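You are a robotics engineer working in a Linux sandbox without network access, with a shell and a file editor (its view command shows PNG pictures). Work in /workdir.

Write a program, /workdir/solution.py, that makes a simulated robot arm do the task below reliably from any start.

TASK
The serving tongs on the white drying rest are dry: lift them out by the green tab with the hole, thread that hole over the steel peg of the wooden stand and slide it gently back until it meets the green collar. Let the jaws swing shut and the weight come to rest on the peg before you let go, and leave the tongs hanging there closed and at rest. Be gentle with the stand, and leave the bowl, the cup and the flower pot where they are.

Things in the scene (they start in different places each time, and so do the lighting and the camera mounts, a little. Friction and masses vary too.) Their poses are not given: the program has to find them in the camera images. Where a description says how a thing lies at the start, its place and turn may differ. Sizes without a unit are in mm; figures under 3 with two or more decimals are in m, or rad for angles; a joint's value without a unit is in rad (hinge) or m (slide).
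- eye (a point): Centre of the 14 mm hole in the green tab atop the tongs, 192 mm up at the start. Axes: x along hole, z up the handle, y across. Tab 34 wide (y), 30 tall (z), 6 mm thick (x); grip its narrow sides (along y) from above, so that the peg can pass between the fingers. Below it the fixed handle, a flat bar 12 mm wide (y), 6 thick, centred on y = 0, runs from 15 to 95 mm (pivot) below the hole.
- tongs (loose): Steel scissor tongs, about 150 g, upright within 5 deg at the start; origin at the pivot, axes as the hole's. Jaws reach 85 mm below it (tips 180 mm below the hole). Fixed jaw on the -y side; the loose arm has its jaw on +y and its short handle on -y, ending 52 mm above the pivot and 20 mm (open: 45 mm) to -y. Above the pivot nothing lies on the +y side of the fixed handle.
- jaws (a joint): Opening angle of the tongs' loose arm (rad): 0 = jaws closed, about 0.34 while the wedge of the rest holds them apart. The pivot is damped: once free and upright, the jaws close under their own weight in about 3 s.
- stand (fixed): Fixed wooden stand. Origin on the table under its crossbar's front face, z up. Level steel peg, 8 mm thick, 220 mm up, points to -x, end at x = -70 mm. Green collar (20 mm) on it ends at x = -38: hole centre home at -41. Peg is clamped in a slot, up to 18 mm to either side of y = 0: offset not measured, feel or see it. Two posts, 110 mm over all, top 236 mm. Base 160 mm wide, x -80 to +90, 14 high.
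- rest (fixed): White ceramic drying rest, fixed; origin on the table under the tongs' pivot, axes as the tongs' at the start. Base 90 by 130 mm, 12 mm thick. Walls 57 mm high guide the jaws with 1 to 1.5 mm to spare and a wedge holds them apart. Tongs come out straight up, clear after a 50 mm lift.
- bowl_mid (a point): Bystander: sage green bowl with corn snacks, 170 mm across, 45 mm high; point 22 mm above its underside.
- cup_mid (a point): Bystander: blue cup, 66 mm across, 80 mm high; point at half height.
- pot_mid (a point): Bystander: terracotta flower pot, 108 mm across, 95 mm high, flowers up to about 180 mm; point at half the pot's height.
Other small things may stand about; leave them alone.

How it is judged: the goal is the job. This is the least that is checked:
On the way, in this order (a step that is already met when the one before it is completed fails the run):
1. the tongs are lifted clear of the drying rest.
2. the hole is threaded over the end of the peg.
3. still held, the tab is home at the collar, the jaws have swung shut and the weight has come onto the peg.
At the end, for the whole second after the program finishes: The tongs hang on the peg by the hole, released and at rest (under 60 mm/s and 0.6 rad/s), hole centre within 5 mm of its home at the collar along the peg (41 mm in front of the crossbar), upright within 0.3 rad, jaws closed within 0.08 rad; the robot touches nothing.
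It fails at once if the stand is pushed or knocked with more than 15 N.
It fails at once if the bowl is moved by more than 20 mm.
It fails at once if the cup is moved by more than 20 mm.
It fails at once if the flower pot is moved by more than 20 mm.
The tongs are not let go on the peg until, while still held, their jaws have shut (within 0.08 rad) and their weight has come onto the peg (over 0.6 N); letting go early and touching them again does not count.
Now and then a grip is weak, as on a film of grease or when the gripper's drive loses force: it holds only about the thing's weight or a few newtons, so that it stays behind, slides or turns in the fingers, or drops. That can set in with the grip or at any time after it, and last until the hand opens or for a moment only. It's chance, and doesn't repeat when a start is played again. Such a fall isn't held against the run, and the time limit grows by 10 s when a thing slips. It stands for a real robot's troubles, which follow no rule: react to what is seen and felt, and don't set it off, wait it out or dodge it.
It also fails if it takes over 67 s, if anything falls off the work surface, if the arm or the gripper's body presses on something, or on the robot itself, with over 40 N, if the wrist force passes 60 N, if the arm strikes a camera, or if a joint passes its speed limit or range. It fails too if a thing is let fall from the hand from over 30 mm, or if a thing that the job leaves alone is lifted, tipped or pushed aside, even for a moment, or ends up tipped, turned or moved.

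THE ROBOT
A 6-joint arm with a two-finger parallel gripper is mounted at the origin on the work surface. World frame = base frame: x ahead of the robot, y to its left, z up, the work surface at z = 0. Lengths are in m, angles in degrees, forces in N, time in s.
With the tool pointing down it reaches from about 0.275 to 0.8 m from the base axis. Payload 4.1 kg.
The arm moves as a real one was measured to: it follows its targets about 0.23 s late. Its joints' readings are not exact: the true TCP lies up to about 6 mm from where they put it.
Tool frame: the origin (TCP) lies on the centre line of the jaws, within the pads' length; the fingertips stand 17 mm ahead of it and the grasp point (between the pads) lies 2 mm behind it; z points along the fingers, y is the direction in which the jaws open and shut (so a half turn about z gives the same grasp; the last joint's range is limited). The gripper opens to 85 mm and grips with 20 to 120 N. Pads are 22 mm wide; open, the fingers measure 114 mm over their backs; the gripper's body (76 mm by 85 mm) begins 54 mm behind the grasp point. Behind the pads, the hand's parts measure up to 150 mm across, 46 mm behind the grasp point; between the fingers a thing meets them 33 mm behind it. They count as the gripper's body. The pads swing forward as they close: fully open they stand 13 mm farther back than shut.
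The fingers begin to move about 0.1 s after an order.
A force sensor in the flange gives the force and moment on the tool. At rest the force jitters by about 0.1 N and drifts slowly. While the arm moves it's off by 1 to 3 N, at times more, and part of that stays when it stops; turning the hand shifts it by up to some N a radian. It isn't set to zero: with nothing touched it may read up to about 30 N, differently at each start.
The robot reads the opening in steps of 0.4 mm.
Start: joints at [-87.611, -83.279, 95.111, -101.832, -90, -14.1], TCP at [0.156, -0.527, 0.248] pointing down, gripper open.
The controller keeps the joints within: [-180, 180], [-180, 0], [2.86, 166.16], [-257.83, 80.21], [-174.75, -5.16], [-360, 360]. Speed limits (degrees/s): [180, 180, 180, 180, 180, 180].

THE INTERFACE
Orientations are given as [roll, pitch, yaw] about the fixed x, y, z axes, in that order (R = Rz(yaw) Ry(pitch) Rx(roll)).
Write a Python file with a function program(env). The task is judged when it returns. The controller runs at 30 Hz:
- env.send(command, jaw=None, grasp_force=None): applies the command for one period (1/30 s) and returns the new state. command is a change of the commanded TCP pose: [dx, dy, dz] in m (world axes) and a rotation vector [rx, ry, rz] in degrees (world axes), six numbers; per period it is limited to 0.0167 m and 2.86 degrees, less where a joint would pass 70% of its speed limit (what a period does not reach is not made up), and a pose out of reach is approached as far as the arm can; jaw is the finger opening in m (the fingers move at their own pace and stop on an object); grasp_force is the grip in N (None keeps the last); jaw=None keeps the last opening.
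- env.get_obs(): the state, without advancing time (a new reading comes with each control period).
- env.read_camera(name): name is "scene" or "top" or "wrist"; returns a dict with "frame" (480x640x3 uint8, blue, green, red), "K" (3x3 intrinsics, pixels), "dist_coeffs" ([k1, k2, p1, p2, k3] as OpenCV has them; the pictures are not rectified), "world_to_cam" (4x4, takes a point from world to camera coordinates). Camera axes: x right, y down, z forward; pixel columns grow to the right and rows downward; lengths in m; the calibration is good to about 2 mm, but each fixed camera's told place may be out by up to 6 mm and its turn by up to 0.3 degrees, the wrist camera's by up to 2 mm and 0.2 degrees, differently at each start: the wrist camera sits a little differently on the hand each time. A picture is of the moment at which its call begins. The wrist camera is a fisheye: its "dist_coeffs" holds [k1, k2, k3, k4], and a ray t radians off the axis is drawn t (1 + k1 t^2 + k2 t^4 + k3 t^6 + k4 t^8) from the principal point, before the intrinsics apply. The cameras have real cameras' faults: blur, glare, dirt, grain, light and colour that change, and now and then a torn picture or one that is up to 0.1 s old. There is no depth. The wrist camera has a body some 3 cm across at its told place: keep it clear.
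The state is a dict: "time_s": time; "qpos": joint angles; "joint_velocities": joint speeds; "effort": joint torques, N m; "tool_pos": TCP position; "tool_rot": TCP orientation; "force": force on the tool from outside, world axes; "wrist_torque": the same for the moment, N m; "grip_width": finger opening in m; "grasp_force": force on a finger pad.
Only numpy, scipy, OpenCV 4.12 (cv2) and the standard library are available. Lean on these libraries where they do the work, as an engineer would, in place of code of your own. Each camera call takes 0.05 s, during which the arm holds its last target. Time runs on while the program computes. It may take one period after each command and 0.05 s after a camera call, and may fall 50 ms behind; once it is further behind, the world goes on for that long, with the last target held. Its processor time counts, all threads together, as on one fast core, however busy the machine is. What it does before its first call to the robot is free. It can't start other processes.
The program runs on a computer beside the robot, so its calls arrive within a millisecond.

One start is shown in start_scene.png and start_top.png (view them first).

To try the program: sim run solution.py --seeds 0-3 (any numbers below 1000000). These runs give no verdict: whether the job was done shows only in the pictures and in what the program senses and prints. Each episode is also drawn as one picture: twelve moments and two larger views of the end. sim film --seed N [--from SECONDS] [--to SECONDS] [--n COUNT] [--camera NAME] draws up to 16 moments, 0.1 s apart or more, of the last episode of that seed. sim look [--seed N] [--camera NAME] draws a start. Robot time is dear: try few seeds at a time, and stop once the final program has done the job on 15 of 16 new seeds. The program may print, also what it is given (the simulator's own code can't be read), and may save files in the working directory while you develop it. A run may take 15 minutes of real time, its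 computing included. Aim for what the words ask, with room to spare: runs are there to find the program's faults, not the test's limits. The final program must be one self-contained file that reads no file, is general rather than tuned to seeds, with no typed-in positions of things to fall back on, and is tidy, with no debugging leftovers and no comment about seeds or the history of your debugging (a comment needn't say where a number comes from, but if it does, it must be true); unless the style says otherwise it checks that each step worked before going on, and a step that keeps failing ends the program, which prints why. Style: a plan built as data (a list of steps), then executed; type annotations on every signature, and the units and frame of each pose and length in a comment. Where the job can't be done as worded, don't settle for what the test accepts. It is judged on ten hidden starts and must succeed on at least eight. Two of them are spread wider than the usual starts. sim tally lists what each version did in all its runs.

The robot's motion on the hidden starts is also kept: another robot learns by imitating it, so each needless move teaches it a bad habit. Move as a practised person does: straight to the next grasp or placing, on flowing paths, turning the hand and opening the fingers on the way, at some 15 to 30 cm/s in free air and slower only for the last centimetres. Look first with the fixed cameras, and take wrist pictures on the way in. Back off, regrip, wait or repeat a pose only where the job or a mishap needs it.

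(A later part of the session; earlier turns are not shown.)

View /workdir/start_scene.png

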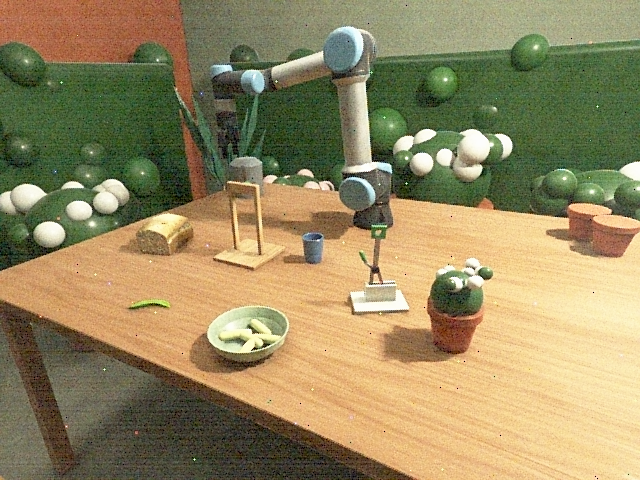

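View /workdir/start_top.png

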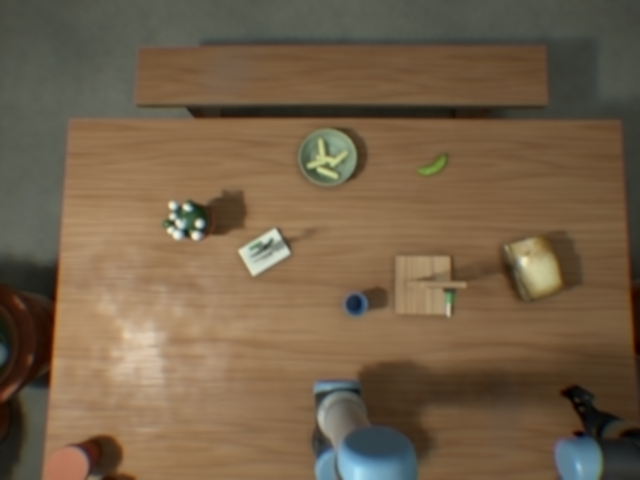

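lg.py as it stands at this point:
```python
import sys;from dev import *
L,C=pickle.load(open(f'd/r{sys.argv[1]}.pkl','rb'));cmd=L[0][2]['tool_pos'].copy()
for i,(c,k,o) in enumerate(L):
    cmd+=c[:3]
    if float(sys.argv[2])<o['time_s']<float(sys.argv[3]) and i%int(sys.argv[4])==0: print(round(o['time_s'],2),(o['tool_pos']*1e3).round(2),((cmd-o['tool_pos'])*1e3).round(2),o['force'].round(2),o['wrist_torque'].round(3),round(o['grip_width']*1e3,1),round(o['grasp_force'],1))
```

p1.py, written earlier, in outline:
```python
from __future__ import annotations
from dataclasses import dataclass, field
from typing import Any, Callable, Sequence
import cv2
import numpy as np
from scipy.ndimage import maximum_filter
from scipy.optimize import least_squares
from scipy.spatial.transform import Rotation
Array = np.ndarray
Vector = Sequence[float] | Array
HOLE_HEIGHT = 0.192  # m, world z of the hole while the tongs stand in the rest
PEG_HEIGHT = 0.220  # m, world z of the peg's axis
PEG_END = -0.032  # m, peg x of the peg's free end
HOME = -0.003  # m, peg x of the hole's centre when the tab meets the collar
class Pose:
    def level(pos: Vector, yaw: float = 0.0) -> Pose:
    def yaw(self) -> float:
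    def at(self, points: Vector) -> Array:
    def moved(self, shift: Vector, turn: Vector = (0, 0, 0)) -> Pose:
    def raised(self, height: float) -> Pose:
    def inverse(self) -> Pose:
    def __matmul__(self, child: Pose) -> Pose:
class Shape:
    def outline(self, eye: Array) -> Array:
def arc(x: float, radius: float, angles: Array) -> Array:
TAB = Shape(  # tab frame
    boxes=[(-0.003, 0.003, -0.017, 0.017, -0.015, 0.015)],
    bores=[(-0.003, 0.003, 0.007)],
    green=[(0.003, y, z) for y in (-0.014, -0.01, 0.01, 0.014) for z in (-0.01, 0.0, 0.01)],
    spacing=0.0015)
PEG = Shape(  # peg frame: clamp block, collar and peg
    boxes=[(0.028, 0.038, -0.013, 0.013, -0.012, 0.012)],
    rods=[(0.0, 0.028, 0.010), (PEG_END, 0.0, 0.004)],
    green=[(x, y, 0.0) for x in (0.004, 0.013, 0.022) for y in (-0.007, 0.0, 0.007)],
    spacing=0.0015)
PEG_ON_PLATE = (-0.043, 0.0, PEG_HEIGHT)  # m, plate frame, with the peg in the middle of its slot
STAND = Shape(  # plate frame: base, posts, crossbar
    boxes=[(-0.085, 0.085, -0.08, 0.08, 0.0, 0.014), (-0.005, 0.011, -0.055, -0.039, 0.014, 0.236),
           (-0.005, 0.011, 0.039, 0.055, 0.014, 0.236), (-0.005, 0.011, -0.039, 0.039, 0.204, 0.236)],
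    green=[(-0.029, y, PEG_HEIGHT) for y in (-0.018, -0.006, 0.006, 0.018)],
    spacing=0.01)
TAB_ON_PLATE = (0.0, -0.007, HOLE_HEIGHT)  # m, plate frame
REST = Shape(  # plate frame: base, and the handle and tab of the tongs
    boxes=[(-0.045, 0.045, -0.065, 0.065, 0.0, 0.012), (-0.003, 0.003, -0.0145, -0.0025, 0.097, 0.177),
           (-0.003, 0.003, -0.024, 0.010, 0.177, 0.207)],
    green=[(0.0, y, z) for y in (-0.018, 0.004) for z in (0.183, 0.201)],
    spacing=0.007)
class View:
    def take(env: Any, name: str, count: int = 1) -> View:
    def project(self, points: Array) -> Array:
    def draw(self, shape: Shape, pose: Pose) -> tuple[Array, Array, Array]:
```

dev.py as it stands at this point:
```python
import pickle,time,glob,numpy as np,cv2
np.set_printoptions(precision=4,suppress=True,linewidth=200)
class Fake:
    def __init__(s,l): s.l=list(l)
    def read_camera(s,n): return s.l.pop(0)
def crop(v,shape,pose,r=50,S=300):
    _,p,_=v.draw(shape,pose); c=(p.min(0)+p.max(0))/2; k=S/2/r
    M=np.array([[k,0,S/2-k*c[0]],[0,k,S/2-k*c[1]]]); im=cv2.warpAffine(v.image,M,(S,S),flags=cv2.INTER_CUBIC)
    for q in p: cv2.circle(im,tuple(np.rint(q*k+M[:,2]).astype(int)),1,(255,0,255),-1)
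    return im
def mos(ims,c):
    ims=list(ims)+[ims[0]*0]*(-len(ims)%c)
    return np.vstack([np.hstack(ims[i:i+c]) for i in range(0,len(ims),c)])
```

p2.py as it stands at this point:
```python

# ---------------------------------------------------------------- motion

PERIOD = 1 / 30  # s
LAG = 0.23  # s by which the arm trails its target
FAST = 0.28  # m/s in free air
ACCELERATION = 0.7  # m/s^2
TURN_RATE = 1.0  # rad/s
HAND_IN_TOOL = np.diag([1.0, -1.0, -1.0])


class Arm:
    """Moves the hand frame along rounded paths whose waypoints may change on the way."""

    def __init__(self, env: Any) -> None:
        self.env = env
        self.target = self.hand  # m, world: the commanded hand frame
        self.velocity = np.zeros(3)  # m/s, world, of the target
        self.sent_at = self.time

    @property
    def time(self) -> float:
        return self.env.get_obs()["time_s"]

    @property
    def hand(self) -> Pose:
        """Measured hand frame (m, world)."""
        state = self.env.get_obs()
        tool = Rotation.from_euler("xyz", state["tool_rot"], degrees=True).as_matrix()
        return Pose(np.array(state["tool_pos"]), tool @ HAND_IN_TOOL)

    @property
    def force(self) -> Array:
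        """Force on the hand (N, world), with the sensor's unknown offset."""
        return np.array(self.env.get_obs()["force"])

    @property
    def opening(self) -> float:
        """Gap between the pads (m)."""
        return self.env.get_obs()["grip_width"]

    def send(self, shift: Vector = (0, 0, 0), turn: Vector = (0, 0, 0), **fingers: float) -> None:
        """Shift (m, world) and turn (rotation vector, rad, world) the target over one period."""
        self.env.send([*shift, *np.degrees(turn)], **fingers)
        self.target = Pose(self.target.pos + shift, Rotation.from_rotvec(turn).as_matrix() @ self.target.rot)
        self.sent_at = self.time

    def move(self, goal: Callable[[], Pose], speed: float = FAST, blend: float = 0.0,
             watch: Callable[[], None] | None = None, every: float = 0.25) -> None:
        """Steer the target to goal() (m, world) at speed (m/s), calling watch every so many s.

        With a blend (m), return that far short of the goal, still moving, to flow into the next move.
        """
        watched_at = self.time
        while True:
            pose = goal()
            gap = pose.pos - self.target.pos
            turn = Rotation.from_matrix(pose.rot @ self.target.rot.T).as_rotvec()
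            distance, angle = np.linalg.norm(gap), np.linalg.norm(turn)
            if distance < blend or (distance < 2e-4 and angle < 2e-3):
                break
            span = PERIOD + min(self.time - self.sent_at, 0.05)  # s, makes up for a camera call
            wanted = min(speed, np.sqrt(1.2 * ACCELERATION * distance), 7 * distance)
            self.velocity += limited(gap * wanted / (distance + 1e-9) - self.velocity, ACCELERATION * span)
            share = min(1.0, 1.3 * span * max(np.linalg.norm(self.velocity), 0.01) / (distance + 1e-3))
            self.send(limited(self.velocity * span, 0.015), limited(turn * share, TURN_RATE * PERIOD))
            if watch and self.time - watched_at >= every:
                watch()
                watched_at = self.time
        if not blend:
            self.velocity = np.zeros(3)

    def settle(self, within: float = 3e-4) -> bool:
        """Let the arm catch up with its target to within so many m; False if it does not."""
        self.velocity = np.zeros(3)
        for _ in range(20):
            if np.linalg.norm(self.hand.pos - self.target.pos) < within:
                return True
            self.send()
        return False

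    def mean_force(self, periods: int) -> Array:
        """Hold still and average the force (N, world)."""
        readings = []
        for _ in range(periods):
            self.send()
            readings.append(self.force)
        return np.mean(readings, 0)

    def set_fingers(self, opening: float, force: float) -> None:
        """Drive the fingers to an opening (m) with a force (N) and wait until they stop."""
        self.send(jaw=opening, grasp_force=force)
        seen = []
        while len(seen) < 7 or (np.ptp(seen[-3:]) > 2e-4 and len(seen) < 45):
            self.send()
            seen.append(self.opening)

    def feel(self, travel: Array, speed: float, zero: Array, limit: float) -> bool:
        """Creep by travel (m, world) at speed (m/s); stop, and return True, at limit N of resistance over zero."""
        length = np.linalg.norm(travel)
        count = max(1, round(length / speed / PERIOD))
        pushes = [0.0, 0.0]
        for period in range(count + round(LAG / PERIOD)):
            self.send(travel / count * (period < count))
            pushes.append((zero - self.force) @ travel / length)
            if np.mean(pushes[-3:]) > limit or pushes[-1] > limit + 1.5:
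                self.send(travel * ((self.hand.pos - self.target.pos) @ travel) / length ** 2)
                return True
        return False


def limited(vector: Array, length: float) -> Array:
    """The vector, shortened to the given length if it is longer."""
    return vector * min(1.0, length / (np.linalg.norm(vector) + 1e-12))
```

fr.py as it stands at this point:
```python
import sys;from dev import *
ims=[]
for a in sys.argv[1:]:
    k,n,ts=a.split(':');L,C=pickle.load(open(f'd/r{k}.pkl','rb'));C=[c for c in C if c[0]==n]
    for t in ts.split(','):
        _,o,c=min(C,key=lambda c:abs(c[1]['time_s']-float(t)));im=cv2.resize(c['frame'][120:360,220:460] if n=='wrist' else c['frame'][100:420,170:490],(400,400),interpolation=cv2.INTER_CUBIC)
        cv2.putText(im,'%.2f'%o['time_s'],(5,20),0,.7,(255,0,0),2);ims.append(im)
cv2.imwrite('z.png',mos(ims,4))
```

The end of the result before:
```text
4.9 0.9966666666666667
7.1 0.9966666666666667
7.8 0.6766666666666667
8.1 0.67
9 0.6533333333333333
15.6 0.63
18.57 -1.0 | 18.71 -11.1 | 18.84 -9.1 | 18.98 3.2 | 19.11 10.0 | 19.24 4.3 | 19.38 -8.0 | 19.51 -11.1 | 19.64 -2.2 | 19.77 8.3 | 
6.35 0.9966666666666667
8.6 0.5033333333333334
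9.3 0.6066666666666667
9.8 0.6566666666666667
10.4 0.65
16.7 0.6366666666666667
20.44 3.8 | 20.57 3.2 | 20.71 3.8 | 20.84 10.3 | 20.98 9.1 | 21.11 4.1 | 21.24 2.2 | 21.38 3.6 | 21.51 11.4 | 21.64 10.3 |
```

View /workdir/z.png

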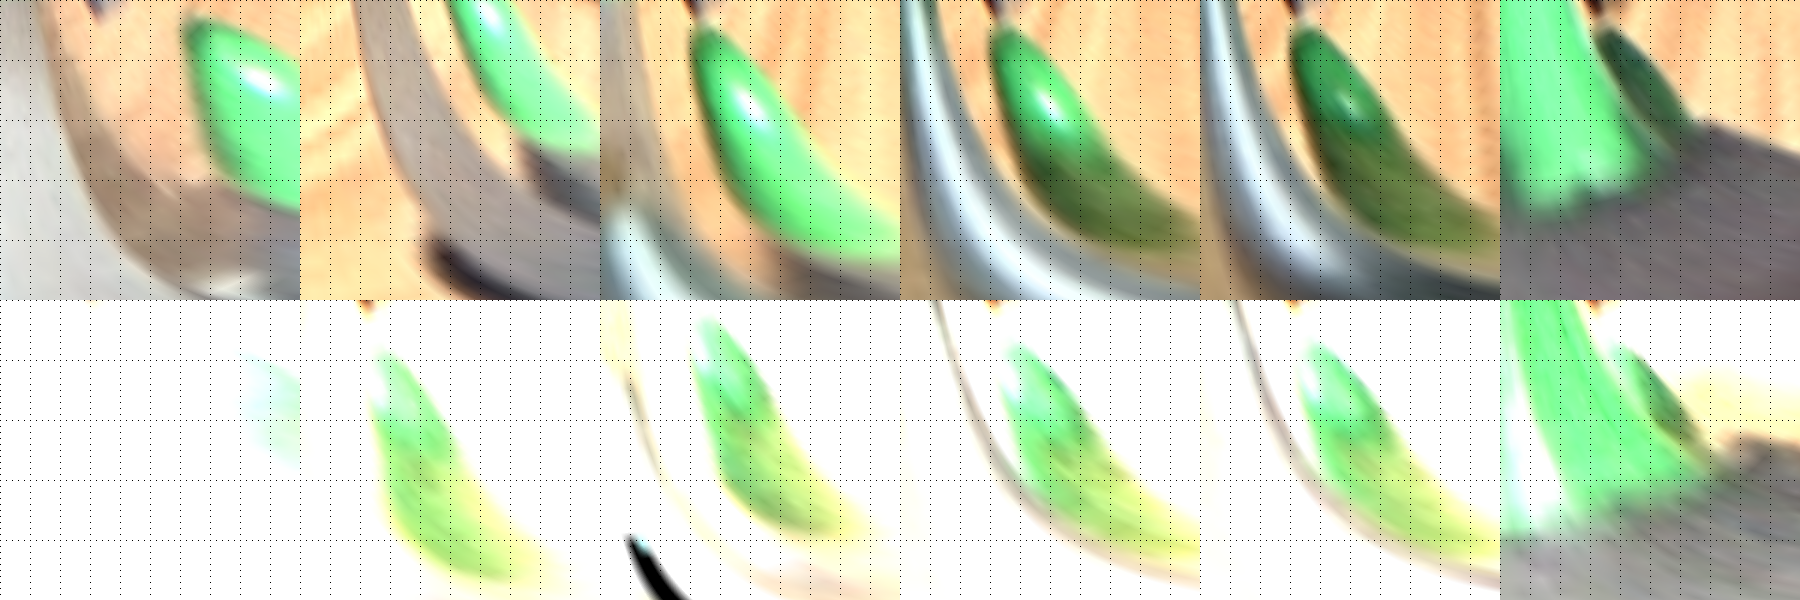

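```bash
cd /workdir; python3 - <<'E'
s=open('p2.py').read()
a=s.index("    @property\n    def force");b=s.index("    @property\n    def opening")
s=s[:a]+'''    @property
    def force(self) -> Array:
        """Force at the TCP (N, world) plus an unknown offset; its level part comes from the quieter moment."""
        state = self.env.get_obs()
        moment = state["wrist_torque"]
        return np.array([-moment[1] / SENSOR_TO_TCP, moment[0] / SENSOR_TO_TCP, state["force"][2]])

'''+s[b:]
s=s.replace("HAND_IN_TOOL =","SENSOR_TO_TCP = 0.25  # m, lever between the force sensor and the TCP below it\nHAND_IN_TOOL =",1)
a=s.index("    def feel");b=s.index("def limited")
s=s[:a]+'''    def feel(self, direction: Array, legs: Sequence[tuple[float, float]], zero: Array, limit: float) -> bool:
        """Go along a unit direction (world) in legs of (m, m/s); stop, and return True, on meeting something.

        That is when the force pushes back by limit N more than the reading zero (N, world).
        """
        strides = []
        for length, speed in legs:
            count = max(1, round(length / speed / PERIOD))
            strides += [length / count] * count
        pushes = [0.0]
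        for stride in strides + [0.0] * round(LAG / PERIOD):
            self.send(direction * stride)
            pushes.append((zero - self.force) @ direction)
            if np.mean(pushes[-2:]) > limit:
                self.send(direction * ((self.hand.pos - self.target.pos) @ direction))
                return True
        return False


'''+s[b:]
open('p2.py','w').write(s)
E
cat > p3.py <<'E'

# ---------------------------------------------------------------- the job

OPEN = 0.056  # m between the pads, round the 34 mm tab
GRIP_FORCE = 50.0  # N
REST_LEAN = -0.035  # rad about tab x by which the tongs lean on the wedge
HANG_LEAN = 0.0  # rad about tab x at which the shut tongs balance on the peg
CARRY_HEIGHT = 0.297  # m, world z of the hole: the jaws pass well over the cup
STANDOFF = PEG_END - 0.012  # m, peg x of the hole while the tongs come down in front of the peg
SHUT_BEARING = 0.64  # rad from tab z, about the pivot, of the short handle's outer edge in the wrist picture
SEEN = 0.28  # least match at which a thing counts as seen
THREAD_AIMS = [(0, 0), (0, 0.003), (0, -0.003), (0.003, 0), (-0.003, 0)]  # m, peg y and z, one per try
UP = np.array([0.0, 0.0, 1.0])


class Slip(Exception):
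    """The tongs are not in the fingers as they were gripped."""


@dataclass
class Job:
    """The arm and what is known about the scene."""
    arm: Arm
    tab: Pose | None = None  # m, world: the tab in the rest
    peg: Pose | None = None  # m, world
    hold: Pose | None = None  # m, hand frame: the gripped tab
    peg_seen: bool = False  # by the wrist camera
    misses: int = 0  # tries at threading that met the peg's end

    def wrist_view(self) -> View:
        return View.take(self.arm.env, "wrist")

    def hole_on_peg(self) -> Array:
        """Centre of the held hole (m, peg frame)."""
        return self.peg.inverse().at(self.arm.hand.at(self.hold.pos))

    def hand_for(self, x: float, y: float, z: float) -> Pose:
        """Hand frame (m, world) that puts the hole at x, y, z (m, peg frame) with the tongs in balance."""
        return self.peg.moved((x, y, z), (HANG_LEAN, 0, 0)) @ self.hold.inverse()

    def sight_tab(self) -> None:
        """Correct the tab from a wrist picture; the peg shares the top camera's error, so it moves along."""
        tab = sight(self.wrist_view(), TAB, self.tab)
        dbg(self,'tab',tab) #DBG
        if tab:
            if not self.peg_seen:
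                self.peg = Pose(self.peg.pos + tab.pos - self.tab.pos, self.peg.rot)
            self.tab = tab

    def sight_peg(self) -> None:
        """Correct the peg from a wrist picture."""
        self.feel_hold()
        peg = sight(self.wrist_view(), PEG, self.peg)
        dbg(self,'peg',peg) #DBG
        if peg:
            self.peg, self.peg_seen = peg, True

    def feel_hold(self) -> None:
        """Raise Slip unless the pads are a tab's width apart."""
        if abs(self.arm.opening - 0.034) > 0.004:
            raise Slip("the tab is no longer square between the pads")

    def sight_hold(self) -> float:
        """Follow the tab in the fingers with a wrist picture; returns how far (m) it has slid down."""
        self.feel_hold()
        hand, view = self.arm.hand, self.wrist_view()
        tab, score = search(view, TAB, hand @ self.hold, grid(0, 0.001, 0.018, 0.001) - 0.012 * UP)
        hold = hand.inverse() @ refine(view, TAB, tab, (0, 0.001, 0.003, 0, 0, 0))
        slid = self.hold.pos[2] - hold.pos[2]
        print('  hold',round(self.arm.time,2),round(score,2),(hold.pos*1e3).round(1),self.arm.opening) #DBG
        if score < SEEN or abs(slid) < 0.0015:
            return 0.0
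        self.hold = hold
        return slid


def sight(view: View, shape: Shape, guess: Pose) -> Pose | None:
    """Pose (m, world) of a thing near guess and at its height, or None if the picture does not show it."""
    pose, score = search(view, shape, guess, grid(0.018, 0.018, 0, 0.0015) @ guess.rot)
    sight.score=score #DBG
    return refine(view, shape, pose, (0.003, 0.003, 0, 0, 0, 0.015)) if score > SEEN else None


def survey(job: Job) -> bool:
    """Find the rest and the stand with the fixed cameras."""
    top, scene = (View.take(job.arm.env, name, 3) for name in ("top", "scene"))
    rest, rest_score = find_fixture(top, scene, REST, 2)
    stand, stand_score = find_fixture(top, scene, STAND, 4)
    job.tab = rest.moved(TAB_ON_PLATE, (REST_LEAN, 0, 0))
    job.peg, _ = search(top, PEG, stand.moved(PEG_ON_PLATE), grid(0, 0.018, 0, 0.001))
    print('  survey',round(rest_score,2),round(stand_score,2),job.tab.pos.round(4),round(np.degrees(job.tab.yaw),1),job.peg.pos.round(4),round(np.degrees(job.peg.yaw),1)) #DBG
    return min(rest_score, stand_score) > SEEN


def reach(job: Job) -> bool:
    """Arc over the stand's height to just above the tab, sighting it on the way down."""
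    arm, start, guess = job.arm, job.arm.target, job.tab
    part = 0.35
    x, y, _ = start.pos + part * (guess.pos - start.pos)
    crest = Pose.level((x, y, 0.3), start.yaw + part * (guess.yaw - start.yaw))  # m, world
    arm.send(jaw=OPEN)
    arm.move(lambda: crest, blend=0.05)
    arm.move(lambda: job.tab.raised(0.1), blend=0.04)
    arm.move(lambda: job.tab.raised(0.04), 0.15, 0.015, job.sight_tab, 0.1)
    return job.tab is not guess


def grip(job: Job) -> bool:
    """Come down round the tab and close on its narrow sides, level with the hole."""
    arm = job.arm
    arm.move(lambda: job.tab, 0.08, 0.0, job.sight_tab, 0.15)
    arm.settle(0.001)
    arm.set_fingers(0.0, GRIP_FORCE)
    job.feel_hold()
    job.sight_tab()
    job.hold = arm.hand.inverse() @ job.tab
    return True


def lift(job: Job) -> bool:
    """Draw the tongs straight up out of the rest, watching that they come along."""
    arm = job.arm
    clear = arm.target.raised(CARRY_HEIGHT - HOLE_HEIGHT)

    def watch() -> None:
        if job.sight_hold() > 0.004:
            raise Slip("the tongs slid in the fingers")

    arm.move(lambda: clear, 0.15, 0.02, watch, 0.2)
    job.feel_hold()
    return True


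def carry(job: Job) -> bool:
    """Cross to the stand and come down close in front of the peg, sighting it on the way."""
    arm = job.arm
    above = CARRY_HEIGHT - PEG_HEIGHT
    arm.move(lambda: job.hand_for(STANDOFF - 0.026, 0, above), FAST, 0.04, job.feel_hold, 0.0)
    arm.move(lambda: job.hand_for(STANDOFF, 0, above - 0.015), 0.14, 0.012, job.sight_peg, 0.1)
    arm.move(lambda: job.hand_for(STANDOFF, 0, 0), 0.12, 0.001, job.sight_peg, 0.1)
    return job.peg_seen


def thread(job: Job) -> bool:
    """Ease the hole over the peg's end and slide it along until the tab touches the collar."""
    arm = job.arm
    job.sight_hold()
    aim = THREAD_AIMS[job.misses % len(THREAD_AIMS)]
    arm.move(lambda: job.hand_for(STANDOFF + 0.002, *aim), 0.05)
    legs = [(0.011, 0.008), (0.021, 0.03), (0.011, 0.004)]  # m and m/s: over the end, along, up to the collar
    touched = arm.feel(job.peg.rot[:, 0], legs, arm.mean_force(3), 0.9)
    print('  thread',touched,(job.hole_on_peg()*1e3).round(1)) #DBG
    job.feel_hold()
    return touched and job.hole_on_peg()[0] > HOME - 0.006


def back_off(job: Job) -> None:
    """Draw back from the peg and look at it again."""
    arm = job.arm
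    job.misses += 1
    back = Pose(arm.target.pos + job.peg.rot[:, 0] * (STANDOFF - job.hole_on_peg()[0]), arm.target.rot)
    arm.move(lambda: back, 0.03)
    arm.settle(0.001)
    job.sight_peg()


def hand_over(job: Job) -> bool:
    """Ease off the collar and lower the tongs until the peg carries their weight."""
    arm = job.arm
    arm.send(-0.0003 * job.peg.rot[:, 0])
    arm.mean_force(6)
    zero = arm.mean_force(4)
    touched = arm.feel(-UP, [(0.008, 0.003)], zero, 1.2)
    arm.mean_force(6)
    support = (arm.mean_force(4) - zero)
    print('  hand over',touched,(job.hole_on_peg()*1e3).round(1),support.round(2)) #DBG
    return touched and support[2] > 1.1


def jaw_angle(job: Job) -> float:
    """Opening of the held tongs (rad), from how far their short green handle stands out."""
    view, tab = job.wrist_view(), job.arm.hand @ job.hold
    bearings, radii = np.meshgrid(np.arange(0.3, 1.1, 0.01), np.linspace(0.044, 0.053, 10))  # rad, m from the pivot
    points = np.dstack([0 * radii, -radii * np.sin(bearings), radii * np.cos(bearings) - 0.095])  # m, tab frame
    green = greenness(sample(view.image, view.project(tab.at(points)))).mean(0) > 0.5
    print('  jaw',bearings[0, green].max(initial=0)) #DBG
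    return bearings[0, green].max(initial=SHUT_BEARING) - SHUT_BEARING


def see_shut(job: Job) -> bool:
    """Keep hold for as long as the jaws are still closing."""
    return any(jaw_angle(job) < 0.06 for _ in range(20))


def release(job: Job) -> bool:
    """Open the fingers, leave upwards and see that the tongs hang at the collar."""
    arm = job.arm
    hung, away = arm.hand @ job.hold, arm.target.raised(0.06)
    arm.set_fingers(OPEN, GRIP_FORCE)
    arm.move(lambda: away, 0.15)
    arm.settle(0.002)
    tab = sight(job.wrist_view(), TAB, hung)
    print('  final',sight.score,tab and (hung.inverse().at(tab.pos)*1e3).round(1)) #DBG
    return tab is not None and abs(hung.inverse().at(tab.pos)[0]) < 0.004


@dataclass(frozen=True)
class Step:
    """One step of the plan."""
    act: Callable[[Job], bool]  # does the step and tells whether it worked
    failure: str
    tries: int = 1
    remedy: Callable[[Job], None] | None = None  # done before another try


PLAN = [
    Step(survey, "the fixed cameras do not show both the rest and the stand", tries=3),
    Step(reach, "the wrist camera does not show the tab"),
    Step(grip, "the tab was not gripped"),
    Step(lift, "the tongs did not come out of the rest"),
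    Step(carry, "the wrist camera does not show the peg"),
    Step(thread, "the tab did not reach the collar", tries=len(THREAD_AIMS), remedy=back_off),
    Step(hand_over, "the peg does not carry the tongs", tries=2),
    Step(see_shut, "the jaws are not shut", tries=4),
    Step(release, "the tab is not seen hanging at the collar"),
]


def program(env: Any) -> None:
    job = Job(Arm(env))
    for step in PLAN:
        print(step.act.__name__,round(job.arm.time,2)) #DBG
        for attempt in range(step.tries):
            if attempt and step.remedy:
                step.remedy(job)
            try:
                if step.act(job):
                    break
            except Slip as e:
                print('SLIP',e,job.arm.time)
                for i in range(10): job.wrist_view();job.arm.mean_force(4)
                return
        else:
            print(f"Stopped: {step.failure}.")
            return
    print("The tongs hang on the peg.")
E
cat > rec.py <<'E'

import pickle as _pk
VERB=True
def dbg(job,n,q):
    if VERB: print('   ',n,round(job.arm.time,2),round(sight.score,2),*(() if q is None else ((q.pos*1e3).round(1),np.degrees(q.yaw).round(1),(job.arm.hand.inverse().at(q.pos)*1e3).round(1))))
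_prog=program
class _Rec:
    def __init__(s,e): s.e=e;s.log=[];s.cams=[];s.pre=None
    def get_obs(s): return s.e.get_obs()
    def send(s,c,**k):
        k=_hook(s,k) if '_hook' in globals() else k
        o=s.e.get_obs()
        if k.get('jaw',0)>.034 and o['grip_width']<.036 and o['tool_pos'][2]>.21 and o['grasp_force']>5: s.pre=(Arm(s.e).hand,View.take(s,'scene'))
        o=s.e.send(c,**k);s.log.append((c,k,o));return o
    def read_camera(s,n):
        o=s.e.get_obs();c=s.e.read_camera(n);s.cams.append((n,o,c));return c
def _tip(h,v):
    Y,Z=np.meshgrid(np.arange(-.045,.045,.001),np.arange(-.2,-.14,.001))
    g=greenness(sample(cv2.GaussianBlur(v.image,(3,3),0),v.project(Pose.level(h.pos,h.yaw).at(np.dstack([0*Y,Y,Z])))))**2;return (g*Y).sum()/(g.sum()+1e-9)*1e3
def program(env):
    r=_Rec(env);k=int(abs(env.get_obs()['force'][0])*1e6);print('id',k)
    try:
        _prog(r);print('end',env.get_obs()['time_s'])
        if r.pre:
            y0=_tip(*r.pre);T=[];Y=[]
            for i in range(20): T.append(env.get_obs()['time_s']);Y.append(_tip(r.pre[0],View.take(r,'scene'))-y0)
            T=np.array(T);c=np.linalg.lstsq(np.c_[T*0+1,np.cos(8.7*T),np.sin(8.7*T)],Y,rcond=None)
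            print('  SWING mean %.1f amp %.1f rms %.1f'%(c[0][0],np.hypot(*c[0][1:]),(c[1][0]/20)**.5))
    finally: _pk.dump((r.log,r.cams),open('d/r%d.pkl'%k,'wb'))
E
cat p1.py p2.py p3.py rec.py > run.py; sim run run.py --seeds 1-4
```

```text
seed 1: ran (16.9 s, 0.33 s of it while the program computed)
  peaks (forces smoothed over 0.04 s; joint_speed as a share of its limit): {'wrist_N': 5.13, 'joint_speed': 0.21}
  printed:
    id 797108
    survey 0.0
      survey 0.68 0.48 [ 0.4546 -0.1051  0.192 ] 9.7 [0.5172 0.2771 0.22  ] 14.9
    reach 0.63
        tab 2.82 0.37 [ 449.8 -116.1  192. ] 9.9 [ 27.3  33.9 -98.4]
        tab 2.97 0.49 [ 446.5 -119.1  192. ] 9.8 [  8.6  11.8 -94.9]
        tab 3.12 0.72 [ 453.5 -115.5  192. ] 10.0 [  6.6   3.8 -83.2]
    grip 3.15
        tab 3.37 0.86 [ 453.4 -115.6  192. ] 10.0 [  1.8   0.7 -53.7]
        tab 3.58 0.83 [ 453.2 -116.   192. ] 10.1 [  0.3   0.2 -33.5]
        tab 3.8 0.83 [ 452.8 -116.3  192. ] 9.9 [ -0.4  -0.2 -16. ]
        tab 4.02 0.85 [ 452.7 -116.2  192. ] 10.4 [-0.4 -0.  -4.9]
        tab 4.63 0.86 [ 452.8 -115.7  192. ] 10.6 [ 0.   1.1 -0.6]
    lift 4.63
      hold 4.88 0.86 [ 0.   1.2 -0.2] 0.03318
      hold 5.13 0.87 [ 0.   1.2 -0.2] 0.03318
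    carry 5.23
        peg 6.82 0.56 [520.  269.9 220. ] 14.6 [ 85.7  55.2 -78.8]
        peg 7.0 0.63 [520.8 269.8 220. ] 16.6 [ 73.5  28.1 -74.5]
        peg 7.18 0.75 [520.1 268.4 220. ] 16.3 [ 56.3  10.7 -67.6]
        peg 7.37 0.71 [519.1 267.6 220. ] 16.1 [ 44.8   2.6 -55. ]
        peg 7.52 0.76 [519.8 267.6 220. ] 16.4 [ 43.2   0.9 -39.8]
        peg 7.7 0.8 [519.6 267.5 220. ] 16.9 [ 43.2   0.8 -18.9]
    thread 7.7
      hold 7.75 0.87 [ 0.   1.3 -0.3] 0.03318
      thread True [-5.3  0.1 -0.2]
    hand_over 11.65
      hand over True [-5.6  0.  -1.7] [-0.16 -0.04  1.97]
    see_shut 13.12
      jaw 0.5700000000000003
    release 13.17
      final 0.6500997019836563 [ 0.5  1.  -0. ]
    The tongs hang on the peg.
    end 14.6
      SWING mean 3.0 amp 5.0 rms 0.2
seed 2: ran (9.94 s, 0.42 s of it while the program computed)
  peaks (forces smoothed over 0.04 s; joint_speed as a share of its limit): {'wrist_N': 2.45, 'joint_speed': 0.22}
  printed:
    id 245628
    survey 0.0
      survey 0.7 0.55 [0.6583 0.2591 0.192 ] -0.6 [ 0.5271 -0.2211  0.22  ] -13.7
    reach 0.72
        tab 4.38 0.51 [643.7 263.  192. ] -3.2 [ 12.2  56.4 -98.8]
        tab 4.56 0.66 [649.1 259.5 192. ] -1.6 [  4.2  26.  -92.8]
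        tab 4.74 0.82 [648.4 258.7 192. ] -1.9 [ -1.3   9.9 -75.2]
    grip 4.74
        tab 4.96 0.81 [647.8 258.6 192. ] -2.9 [ -2.1   3.3 -51.5]
        tab 5.17 0.83 [647.3 258.5 192. ] -1.5 [ -2.1   1.4 -32.7]
        tab 5.39 0.85 [647.2 258.9 192. ] -2.4 [ -1.2   0.9 -15.5]
        tab 5.61 0.49 [646.3 258.4 192. ] -0.6 [-1.3 -0.1 -4.7]
        tab 5.83 0.53 [646.1 258.3 192. ] -0.9 [-0.8 -0.3 -1.1]
        tab 6.28 0.8 [645.9 258.2 192. ] -1.0 [-0.5 -0.  -0.3]
    lift 6.28
      hold 6.56 0.81 [-0.5 -0.3 -2.9] 0.03318
      hold 6.81 0.81 [ -0.5   0.  -10.6] 0.03318
    SLIP the tongs slid in the fingers 6.8083
    end 8.6417
seed 3: ran (8.07 s, 0.4 s of it while the program computed)
  peaks (forces smoothed over 0.04 s; joint_speed as a share of its limit): {'wrist_N': 3.27, 'joint_speed': 0.2}
  printed:
    id 2866986
    survey 0.0
      survey 0.7 0.48 [ 0.4178 -0.1671  0.192 ] 6.2 [0.4013 0.2204 0.22  ] 3.5
    reach 0.7
        tab 2.62 0.6 [ 410.2 -162.1  192. ] -0.9 [ 24.9  55.3 -97.6]
        tab 2.77 0.69 [ 412.6 -165.3  192. ] 2.1 [ 13.7  30.3 -94.1]
        tab 2.95 0.84 [ 412.8 -165.6  192. ] 3.1 [  4.1  13.9 -78.1]
    grip 2.98
        tab 3.2 0.83 [ 412.1 -165.9  192. ] 4.5 [ -0.    4.3 -49.6]
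        tab 3.42 0.83 [ 412.1 -166.   192. ] 5.1 [ -0.5   1.8 -30.4]
        tab 3.63 0.87 [ 411.8 -166.   192. ] 5.7 [ -0.6   0.8 -13.6]
        tab 3.85 0.87 [ 411.3 -166.2  192. ] 6.6 [-0.8  0.1 -4. ]
        tab 4.43 0.83 [ 411.3 -166.8  192. ] 6.2 [-0.3 -0.4 -0.4]
    lift 4.43
      hold 4.68 0.85 [-0.3 -0.4 -0.4] 0.03318
      hold 4.93 0.85 [-0.3 -0.3 -4.8] 0.03318
    SLIP the tongs slid in the fingers 4.9333
    end 6.7667
seed 4: ran (9.81 s, 0.42 s of it while the program computed)
  peaks (forces smoothed over 0.04 s; joint_speed as a share of its limit): {'wrist_N': 2.79, 'joint_speed': 0.24}
  printed:
    id 7308299
    survey 0.0
      survey 0.73 0.47 [0.5891 0.2914 0.192 ] -0.9 [ 0.4933 -0.0565  0.22  ] -14.3
    reach 0.72
        tab 4.38 0.54 [586.2 297.7 192. ] -4.4 [ 16.7  55.1 -98.2]
        tab 4.56 0.63 [592.3 293.9 192. ] -3.2 [ 12.3  25.6 -89.9]
    grip 4.66
        tab 4.88 0.83 [592.  293.7 192. ] -2.6 [  3.4   6.2 -55.1]
        tab 5.09 0.84 [591.5 293.5 192. ] -2.6 [  1.    2.7 -35.9]
        tab 5.31 0.86 [591.2 293.8 192. ] -1.5 [ -0.1   1.4 -18.4]
        tab 5.53 0.89 [591.  293.3 192. ] -1.7 [-0.3  0.1 -5.9]
        tab 6.17 0.83 [590.6 293.4 192. ] -1.8 [-0.6  0.1 -0.4]
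    lift 6.17
      hold 6.42 0.83 [-0.6  0.1 -0.5] 0.03318
      hold 6.67 0.83 [-0.6  0.3 -6.3] 0.03318
    SLIP the tongs slid in the fingers 6.675
    end 8.5083
seed 1 drawn, picture: /workdir/pics/film_21_1.png
seed 2 drawn, picture: /workdir/pics/film_21_2.png
seed 3 drawn, picture: /workdir/pics/film_21_3.png
seed 4 drawn, picture: /workdir/pics/film_21_4.png
4 run
```

```bash
cd /workdir; python3 lg.py 245628 6.0 8.7 3; echo; python3 lg.py 2866986 4.2 5.6 3; echo;  python3 lg.py 797108 4.4 5.3 3; python3 fr.py 245628:wrist:6.2,6.75,7.2,8.5 2866986:wrist:4.4,4.9,5.3,6.6 7308299:wrist:6.1,6.6,7.0,8.4
```

View /workdir/z.png

```text
6.06 [646.42 258.38 192.24] [-0.18 -0.04 -0.17] [-0.79  0.93 -8.26] [ 0.195 -0.047 -0.015] 47.8 0.0
6.16 [646.33 258.33 192.16] [-0.08  0.   -0.09] [-1.07 -0.28  0.83] [-0.721  0.009 -0.015] 33.2 46.2
6.31 [646.36 258.21 192.32] [-0.11  0.12  4.6 ] [-0.71  0.23 -6.4 ] [-0.229 -0.014 -0.013] 33.2 49.5
6.41 [646.15 258.15 193.13] [ 0.09  0.19 14.3 ] [ -0.76   0.13 -11.23] [-0.093 -0.033 -0.013] 33.2 49.7
6.51 [646.12 258.22 198.2 ] [ 0.13  0.12 24.23] [ -0.89   0.31 -10.92] [ 0.125 -0.05  -0.017] 33.2 49.7
6.66 [646.28 258.33 212.68] [-0.04  0.   32.25] [ -1.37   0.05 -12.24] [ 0.22  -0.023 -0.001] 33.2 49.7
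6.76 [646.45 258.36 226.12] [-0.21 -0.02 33.81] [  0.44   0.97 -10.85] [ 0.212 -0.04  -0.017] 33.2 49.7
6.96 [646.57 258.41 250.7 ] [-0.32 -0.07  9.23] [-0.58  1.2  -9.54] [ 0.211 -0.041 -0.014] 33.2 49.7
7.11 [646.35 258.33 257.05] [-0.11  0.    2.87] [ -0.7    0.94 -10.03] [ 0.22  -0.048 -0.016] 33.2 49.7
7.26 [646.25 258.32 258.98] [-0.    0.01  0.95] [ -1.24   0.94 -10.34] [ 0.216 -0.041 -0.028] 33.2 49.7
7.36 [646.22 258.33 259.38] [0.02 0.01 0.55] [ -1.2    1.31 -10.43] [ 0.209 -0.049 -0.02 ] 33.2 49.7
7.51 [646.2  258.32 259.66] [0.05 0.02 0.27] [ -1.01   1.24 -10.73] [ 0.208 -0.056 -0.027] 33.2 49.7
7.66 [646.2  258.33 259.69] [0.05 0.01 0.23] [ -0.98   1.28 -10.51] [ 0.215 -0.042 -0.022] 33.2 49.7
7.81 [646.19 258.31 259.74] [0.05 0.03 0.19] [ -1.06   1.17 -10.71] [ 0.21  -0.045 -0.031] 33.2 49.7
7.91 [646.2  258.31 259.74] [0.04 0.02 0.19] [ -1.09   1.35 -10.67] [ 0.213 -0.035 -0.015] 33.2 49.7
8.06 [646.19 258.33 259.74] [0.05 0.01 0.18] [ -1.11   1.09 -10.56] [ 0.215 -0.04  -0.015] 33.2 49.7
8.21 [646.18 258.32 259.73] [0.06 0.01 0.19] [ -1.11   1.19 -10.7 ] [ 0.216 -0.049 -0.015] 33.2 49.7
8.36 [646.18 258.32 259.72] [0.07 0.01 0.2 ] [ -1.21   1.22 -10.7 ] [ 0.22  -0.05  -0.018] 33.2 49.7
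8.46 [646.19 258.3  259.72] [0.06 0.03 0.2 ] [ -1.06   1.3  -10.7 ] [ 0.213 -0.038 -0.029] 33.2 49.7
8.61 [646.18 258.33 259.73] [0.07 0.01 0.2 ] [ -1.03   1.02 -10.67] [ 0.209 -0.043 -0.012] 33.2 49.7

4.28 [ 411.44 -166.14  192.25] [-0.06 -0.01 -0.14] [-0.12  0.29  0.47] [ 0.051 -0.021 -0.004] 37.9 0.0
4.38 [ 411.53 -166.4   192.43] [-0.15  0.25 -0.33] [-0.38 -1.37  3.2 ] [-0.489 -0.023 -0.004] 33.2 49.2
4.53 [ 411.41 -166.35  192.7 ] [-0.03  0.2  10.49] [-0.49 -2.1  -2.36] [-0.763 -0.097  0.006] 33.2 49.6
4.63 [ 411.28 -166.28  196.27] [ 0.1   0.13 21.2 ] [-0.34 -0.92 -2.58] [-0.583 -0.081 -0.004] 33.2 49.6
4.78 [ 411.39 -166.19  208.77] [-0.01  0.04 31.2 ] [-0.13 -0.67 -2.81] [ 0.023  0.017 -0.006] 33.2 49.5
4.88 [ 411.55 -166.3   221.67] [-0.17  0.15 33.3 ] [-0.11  0.85 -2.32] [ 0.072 -0.007 -0.002] 33.2 49.5
5.08 [ 411.7  -166.39  245.72] [-0.32  0.24  9.25] [ 0.53 -0.53 -0.99] [0.076 0.001 0.001] 33.2 49.5
5.23 [ 411.49 -166.21  252.11] [-0.1   0.06  2.85] [-0.07 -0.09 -1.82] [0.079 0.005 0.001] 33.2 49.5
5.38 [ 411.39 -166.14  254.08] [-0.01 -0.01  0.89] [ 0.25 -0.02 -1.84] [ 0.076 -0.004  0.001] 33.2 49.5
5.48 [ 411.36 -166.11  254.49] [ 0.02 -0.04  0.48] [ 0.11 -0.13 -1.77] [ 0.074 -0.011 -0.007] 33.2 49.5

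4.42 [ 452.77 -116.21  192.43] [-0.01 -0.   -0.23] [ 2.62  4.33 -2.59] [0.094 0.019 0.079] 47.8 0.0
4.52 [ 452.82 -116.36  192.39] [-0.07  0.15 -0.19] [ 3.99 -0.78  6.84] [-2.093 -0.366  0.07 ] 33.2 45.8
4.67 [ 452.95 -116.75  192.63] [-0.19  0.53  4.43] [ 3.06  0.82 -0.16] [-1.374 -0.195  0.082] 33.2 49.5
4.77 [ 452.71 -116.68  193.53] [ 0.04  0.47 14.03] [ 3.59  0.18 -5.25] [-1.653 -0.289  0.063] 33.2 49.7
4.92 [ 452.77 -116.62  202.85] [-0.01  0.41 27.21] [ 2.87  1.64 -5.1 ] [-1.009 -0.146  0.072] 33.2 49.6
5.02 [ 452.8  -116.51  212.88] [-0.04  0.29 32.18] [ 2.99  2.29 -4.16] [-0.549 -0.074  0.071] 33.2 49.5
5.17 [ 453.09 -116.43  233.67] [-0.33  0.22 33.89] [ 2.6   4.14 -3.45] [0.098 0.036 0.09 ] 33.2 49.4
5.27 [ 453.05 -116.4   247.32] [-0.3  0.9 34.5] [ 3.04  4.56 -5.51] [0.105 0.032 0.069] 33.2 49.4
```

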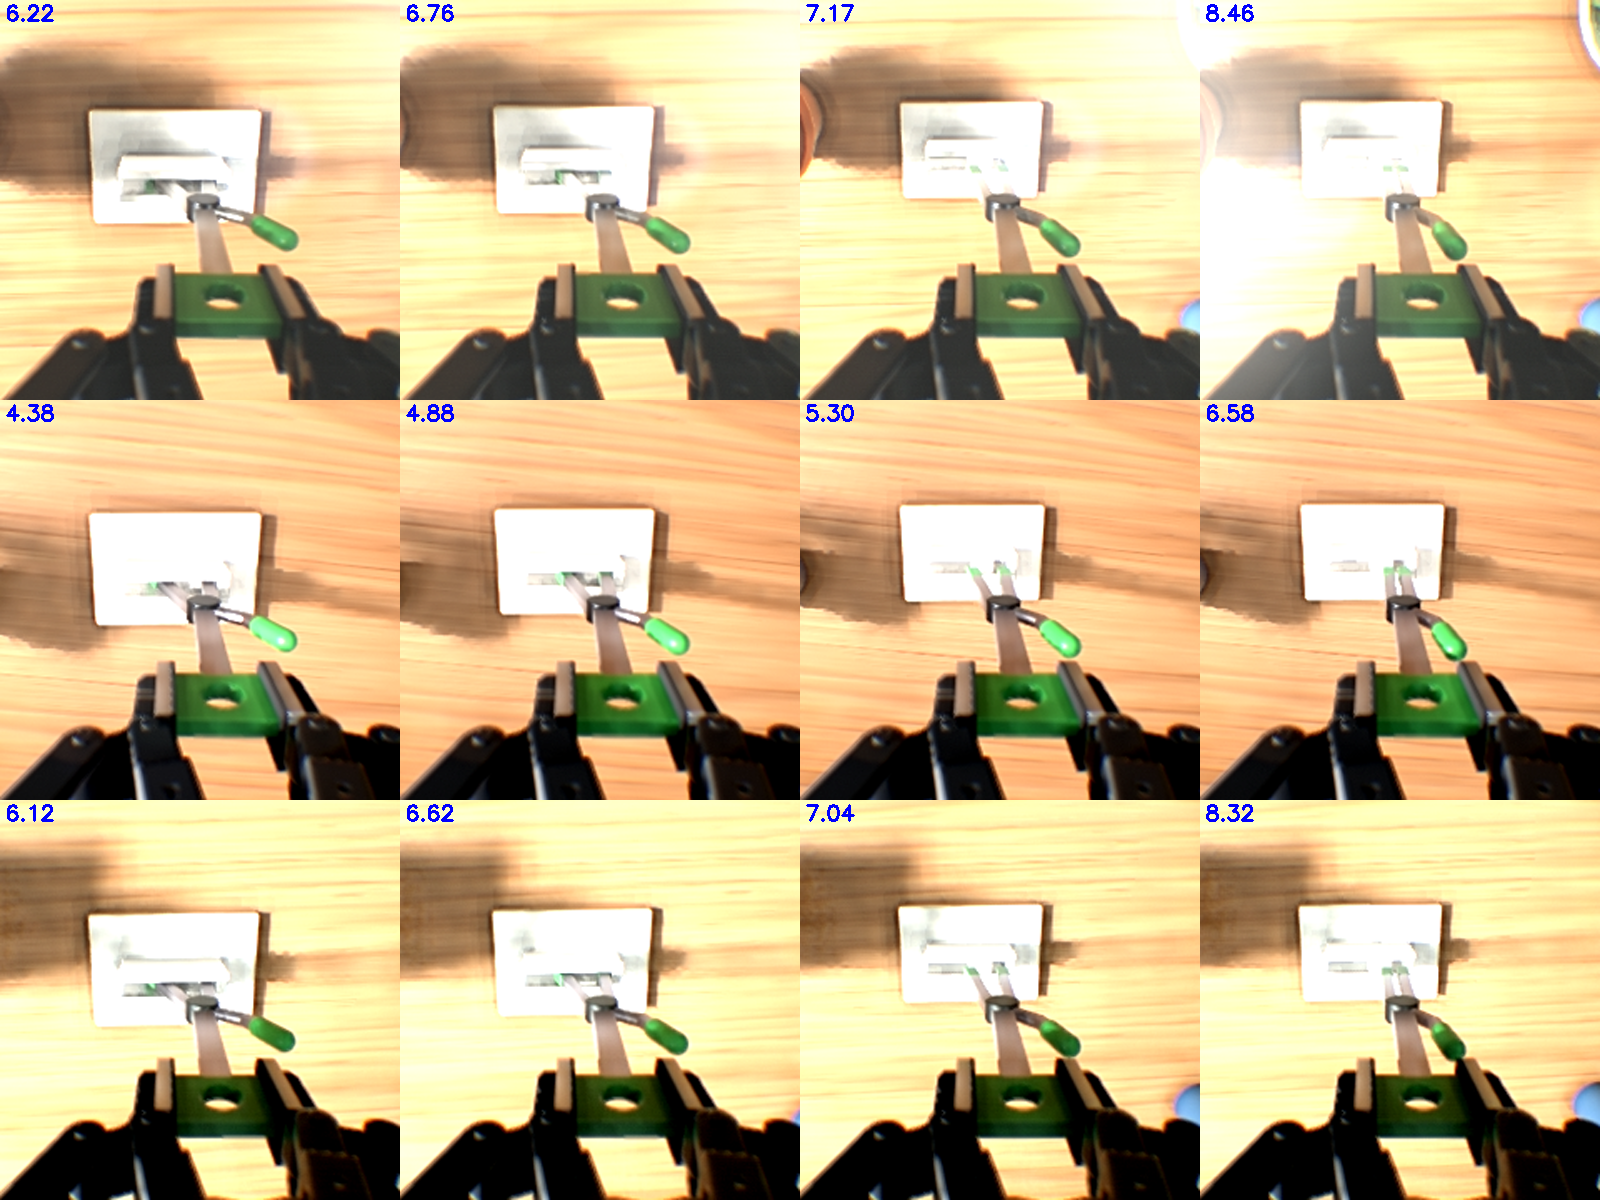

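```bash
cd /workdir; cat > t5.py <<'E'
from p1 import *
from dev import *
def hand(o): return Pose(o['tool_pos'],Rotation.from_euler('xyz',o['tool_rot'],degrees=True).as_matrix()@np.diag([1.,-1,-1]))
T=Shape(boxes=[*TAB.boxes,(-.003,.003,-.006,.006,-.075,-.015)],green=TAB.green,spacing=.0015,bores=TAB.bores)
for k,t0 in((797108,4.6),(245628,6.25),(2866986,4.4),(7308299,6.15)):
    L,C=pickle.load(open(f'd/r{k}.pkl','rb'));C=[c for c in C if c[0]=='wrist']
    h=hand(min(C,key=lambda c:abs(c[1]['time_s']-t0))[1])
    for _,o,c in C:
        if t0-1.3<o['time_s']<t0+.6:
            v=View.take(Fake([c]),'wrist');g=h if o['time_s']<t0 else hand(o)
            q,s=search(v,TAB,g,grid(.01,.01,0,.001))
            for i in range(3): q=refine(v,T,q,(.003,.003,0,.06,0,.01))
            print(k,round(o['time_s']-t0,2),Rotation.from_matrix(q.rot).as_euler('xyz',degrees=True).round(1),(g.inverse().at(q.pos)*1e3).round(1))
E
python3 t5.py
python3 - <<'E'
s=open('p3.py').read()
s=s.replace("        hand, view = self.arm.hand, self.wrist_view()\n","        view = self.wrist_view()\n        hand = view.camera @ self.mount.inverse()\n")
s=s.replace("    arm: Arm\n","    arm: Arm\n    mount: Pose  # m, hand frame: the wrist camera\n")
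s=s.replace("    job = Job(Arm(env))","    arm = Arm(env)\n    job = Job(arm, arm.hand.inverse() @ View.take(env, \"wrist\").camera)")
s=s.replace("HANG_LEAN = 0.0 ","HANG_LEAN = 0.018 ")
open('p3.py','w').write(s)
E
sed -i 's/VERB=True/VERB=False/' rec.py; cat p1.py p2.py p3.py rec.py > run.py; sim run run.py --seeds 1-5 | grep -v drawn
```

```text
797108 -1.28 [-3.2  0.  11. ] [1.1 0.6 0. ]
797108 -1.07 [-3.2  0.  10.9] [0.8 0.4 0. ]
797108 -0.85 [-3.1  0.  10.8] [0.5 0.2 0. ]
797108 -0.63 [-3.2  0.1 11.7] [0.4 0.4 0. ]
797108 -0.02 [-3.5  0.1 11.6] [0.7 1.  0. ]
797108 0.23 [-3.4  0.1 11.9] [0.7 0.9 0. ]
797108 0.48 [-2.9  0.1 12.2] [0.7 1.  0. ]
245628 -1.12 [-2.9 -0.  -0.4] [1.  0.2 0. ]
245628 -0.91 [-3.  -0.1 -1.6] [ 0.8  0.4 -0. ]
245628 -0.69 [-3.3  0.1  1.1] [ 0.2 -0.   0. ]
245628 -0.47 [-3.3 -0.  -0.3] [-0.2 -0.   0. ]
245628 -0.03 [-3.  -0.  -0.1] [-0.2 -0.3  0. ]
245628 0.26 [-2.7  0.1  0.4] [ 1.8 -0.2  0. ]
245628 0.51 [-2.3  0.1  1.6] [7.2 0.7 0. ]
245628 0.56 [-2.7  0.1  1.4] [4.3 0.2 0. ]
2866986 -1.25 [-3.2 -0.   5.9] [0.9 0.4 0. ]
2866986 -1.03 [-3.2 -0.   6.2] [ 0.8  0.3 -0. ]
2866986 -0.82 [-3.3  0.   7. ] [ 0.5  0.2 -0. ]
2866986 -0.6 [-3.6  0.1  8.1] [0.  0.1 0. ]
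2866986 -0.02 [-3.5  0.   7.1] [ 0.  -0.5  0. ]
2866986 0.23 [-3.2  0.1  7. ] [ 0.  -0.5  0. ]
2866986 0.48 [-3.   0.   6.2] [ 2.8  0.1 -0. ]
2866986 0.53 [-3.3  0.1  7.1] [-0.1 -0.6 -0. ]
7308299 -1.11 [-3.2 -0.  -1.5] [0.6 0.2 0. ]
7308299 -0.89 [-3.4  0.  -0.2] [0.3 0.3 0. ]
7308299 -0.68 [-3.2 -0.  -1.1] [ 0.1  0.2 -0. ]
7308299 -0.03 [-3.7 -0.  -0.5] [-0.4  0.3 -0. ]
7308299 0.22 [-3.8  0.1 -0.2] [-0.3  0.3 -0. ]
7308299 0.47 [-2.8  0.  -1.3] [ 3.6  0.5 -0. ]
7308299 0.52 [-1.8  0.1  0.6] [7.2 0.6 0. ]
seed 1: ran (17.2 s, 0.45 s of it while the program computed)
  peaks (forces smoothed over 0.04 s; joint_speed as a share of its limit): {'wrist_N': 5.27, 'joint_speed': 0.21}
  printed:
    id 797108
    survey 0.05
      survey 0.68 0.48 [ 0.4545 -0.105   0.192 ] 9.7 [0.5173 0.2771 0.22  ] 14.9
    reach 0.8
    grip 3.35
    lift 4.8
      hold 5.05 0.86 [0.3 1.2 0.2] 0.03318
      hold 5.3 0.86 [0.3 1.2 0.3] 0.03318
    carry 5.4
    thread 7.87
      hold 7.92 0.86 [0.3 1.3 0.2] 0.03318
      thread True [-4.9  0.1 -0.2]
    hand_over 11.92
      hand over True [-5.2  0.  -1.7] [-0.16  0.14  2.34]
    see_shut 13.42
      jaw 0.5200000000000002
    release 13.47
      final 0.6417915596459566 [0.2 0.3 0. ]
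    The tongs hang on the peg.
    end 14.9
      SWING mean 1.0 amp 4.2 rms 0.2
seed 2: ran (19.48 s, 0.45 s of it while the program computed)
  peaks (forces smoothed over 0.04 s; joint_speed as a share of its limit): {'wrist_N': 4.43, 'joint_speed': 0.22}
  printed:
    id 245628
    survey 0.05
      survey 0.7 0.55 [0.6581 0.2591 0.192 ] -0.6 [ 0.5274 -0.2208  0.22  ] -14.1
    reach 0.8
    grip 4.82
    lift 6.32
      hold 6.57 0.81 [-0.3 -0.3  0.1] 0.03318
      hold 6.82 0.8 [-0.3 -0.3 -0.3] 0.03318
    carry 6.92
    thread 9.88
      hold 9.93 0.84 [-0.3 -0.3  0.3] 0.03318
      thread True [-6.8  0.  -0.1]
    hand_over 13.47
      hand over True [-7.1 -0.  -3.9] [-0.22  0.1   2.32]
    see_shut 15.7
      jaw 0.5900000000000003
    release 15.75
      final 0.6026740145766937 [ 1.6 -0.3 -0. ]
    The tongs hang on the peg.
    end 17.1833
      SWING mean -3.3 amp 2.5 rms 0.5
seed 3: ran (17.07 s, 0.42 s of it while the program computed)
  peaks (forces smoothed over 0.04 s; joint_speed as a share of its limit): {'wrist_N': 4.45, 'joint_speed': 0.24}
  printed:
    id 2866986
    survey 0.05
      survey 0.7 0.48 [ 0.4179 -0.167   0.192 ] 6.2 [0.4011 0.2204 0.22  ] 3.5
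    reach 0.77
    grip 3.02
    lift 4.5
      hold 4.75 0.85 [-0.6 -0.5 -0.4] 0.03318
      hold 5.0 0.84 [-0.6 -0.6 -0.6] 0.03318
    carry 5.1
    thread 7.73
      hold 7.78 0.84 [-0.6 -0.4 -0.8] 0.03318
      thread True [-6.1  0.  -0.2]
    hand_over 11.52
      hand over True [-6.5  0.  -2.3] [-0.28 -0.05  2.61]
    see_shut 13.25
      jaw 0.6000000000000003
    release 13.3
      final 0.6217491070449896 [ 1.5 -0.1  0. ]
    The tongs hang on the peg.
    end 14.7667
      SWING mean -4.0 amp 2.8 rms 2.5
seed 4: ran (19.45 s, 0.43 s of it while the program computed)
  peaks (forces smoothed over 0.04 s; joint_speed as a share of its limit): {'wrist_N': 3.98, 'joint_speed': 0.24}
  printed:
    id 7308299
    survey 0.05
      survey 0.73 0.47 [0.5891 0.2914 0.192 ] -0.8 [ 0.493  -0.0574  0.22  ] -14.4
    reach 0.78
    grip 4.77
    lift 6.25
      hold 6.5 0.84 [-0.5 -0.  -0.6] 0.03318
      hold 6.75 0.82 [-0.5  0.1 -0.5] 0.03318
    carry 6.85
    thread 9.38
      hold 9.43 0.83 [-0.5 -0.2 -0.1] 0.03318
      thread True [-5.1  0.  -0.1]
    hand_over 13.37
      hand over True [-5.5  0.  -4. ] [-0.29  0.08  2.38]
    see_shut 15.67
      jaw 0.5900000000000003
    release 15.72
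      final 0.6009926449264777 [ 0.8 -0.  -0. ]
    The tongs hang on the peg.
    end 17.15
      SWING mean -2.6 amp 2.8 rms 0.3
seed 5: ran (17.73 s, 0.4 s of it while the program computed)
  peaks (forces smoothed over 0.04 s; joint_speed as a share of its limit): {'wrist_N': 3.65, 'joint_speed': 0.23}
  printed:
    id 1227541
    survey 0.05
      survey 0.65 0.44 [ 0.454  -0.1534  0.192 ] -24.3 [0.3746 0.2467 0.22  ] -8.2
    reach 0.75
    grip 3.17
    lift 4.62
      hold 4.87 0.81 [-0.3 -0.7 -0.6] 0.03318
      hold 5.12 0.82 [-0.3 -0.7 -0.8] 0.03318
    carry 5.22
    thread 7.87
      hold 7.92 0.8 [-0.4 -1.1 -3.7] 0.032785
      thread True [-4.9 -0.  -0.3]
    hand_over 11.95
      hand over True [-5.2 -0.  -3.2] [-0.81 -0.66  2.86]
    see_shut 13.92
      jaw 0.5700000000000003
    release 13.97
      final 0.6555763332595443 [0.4 0.1 0. ]
    The tongs hang on the peg.
    end 15.4333
      SWING mean -1.2 amp 0.6 rms 0.4
5 run
```

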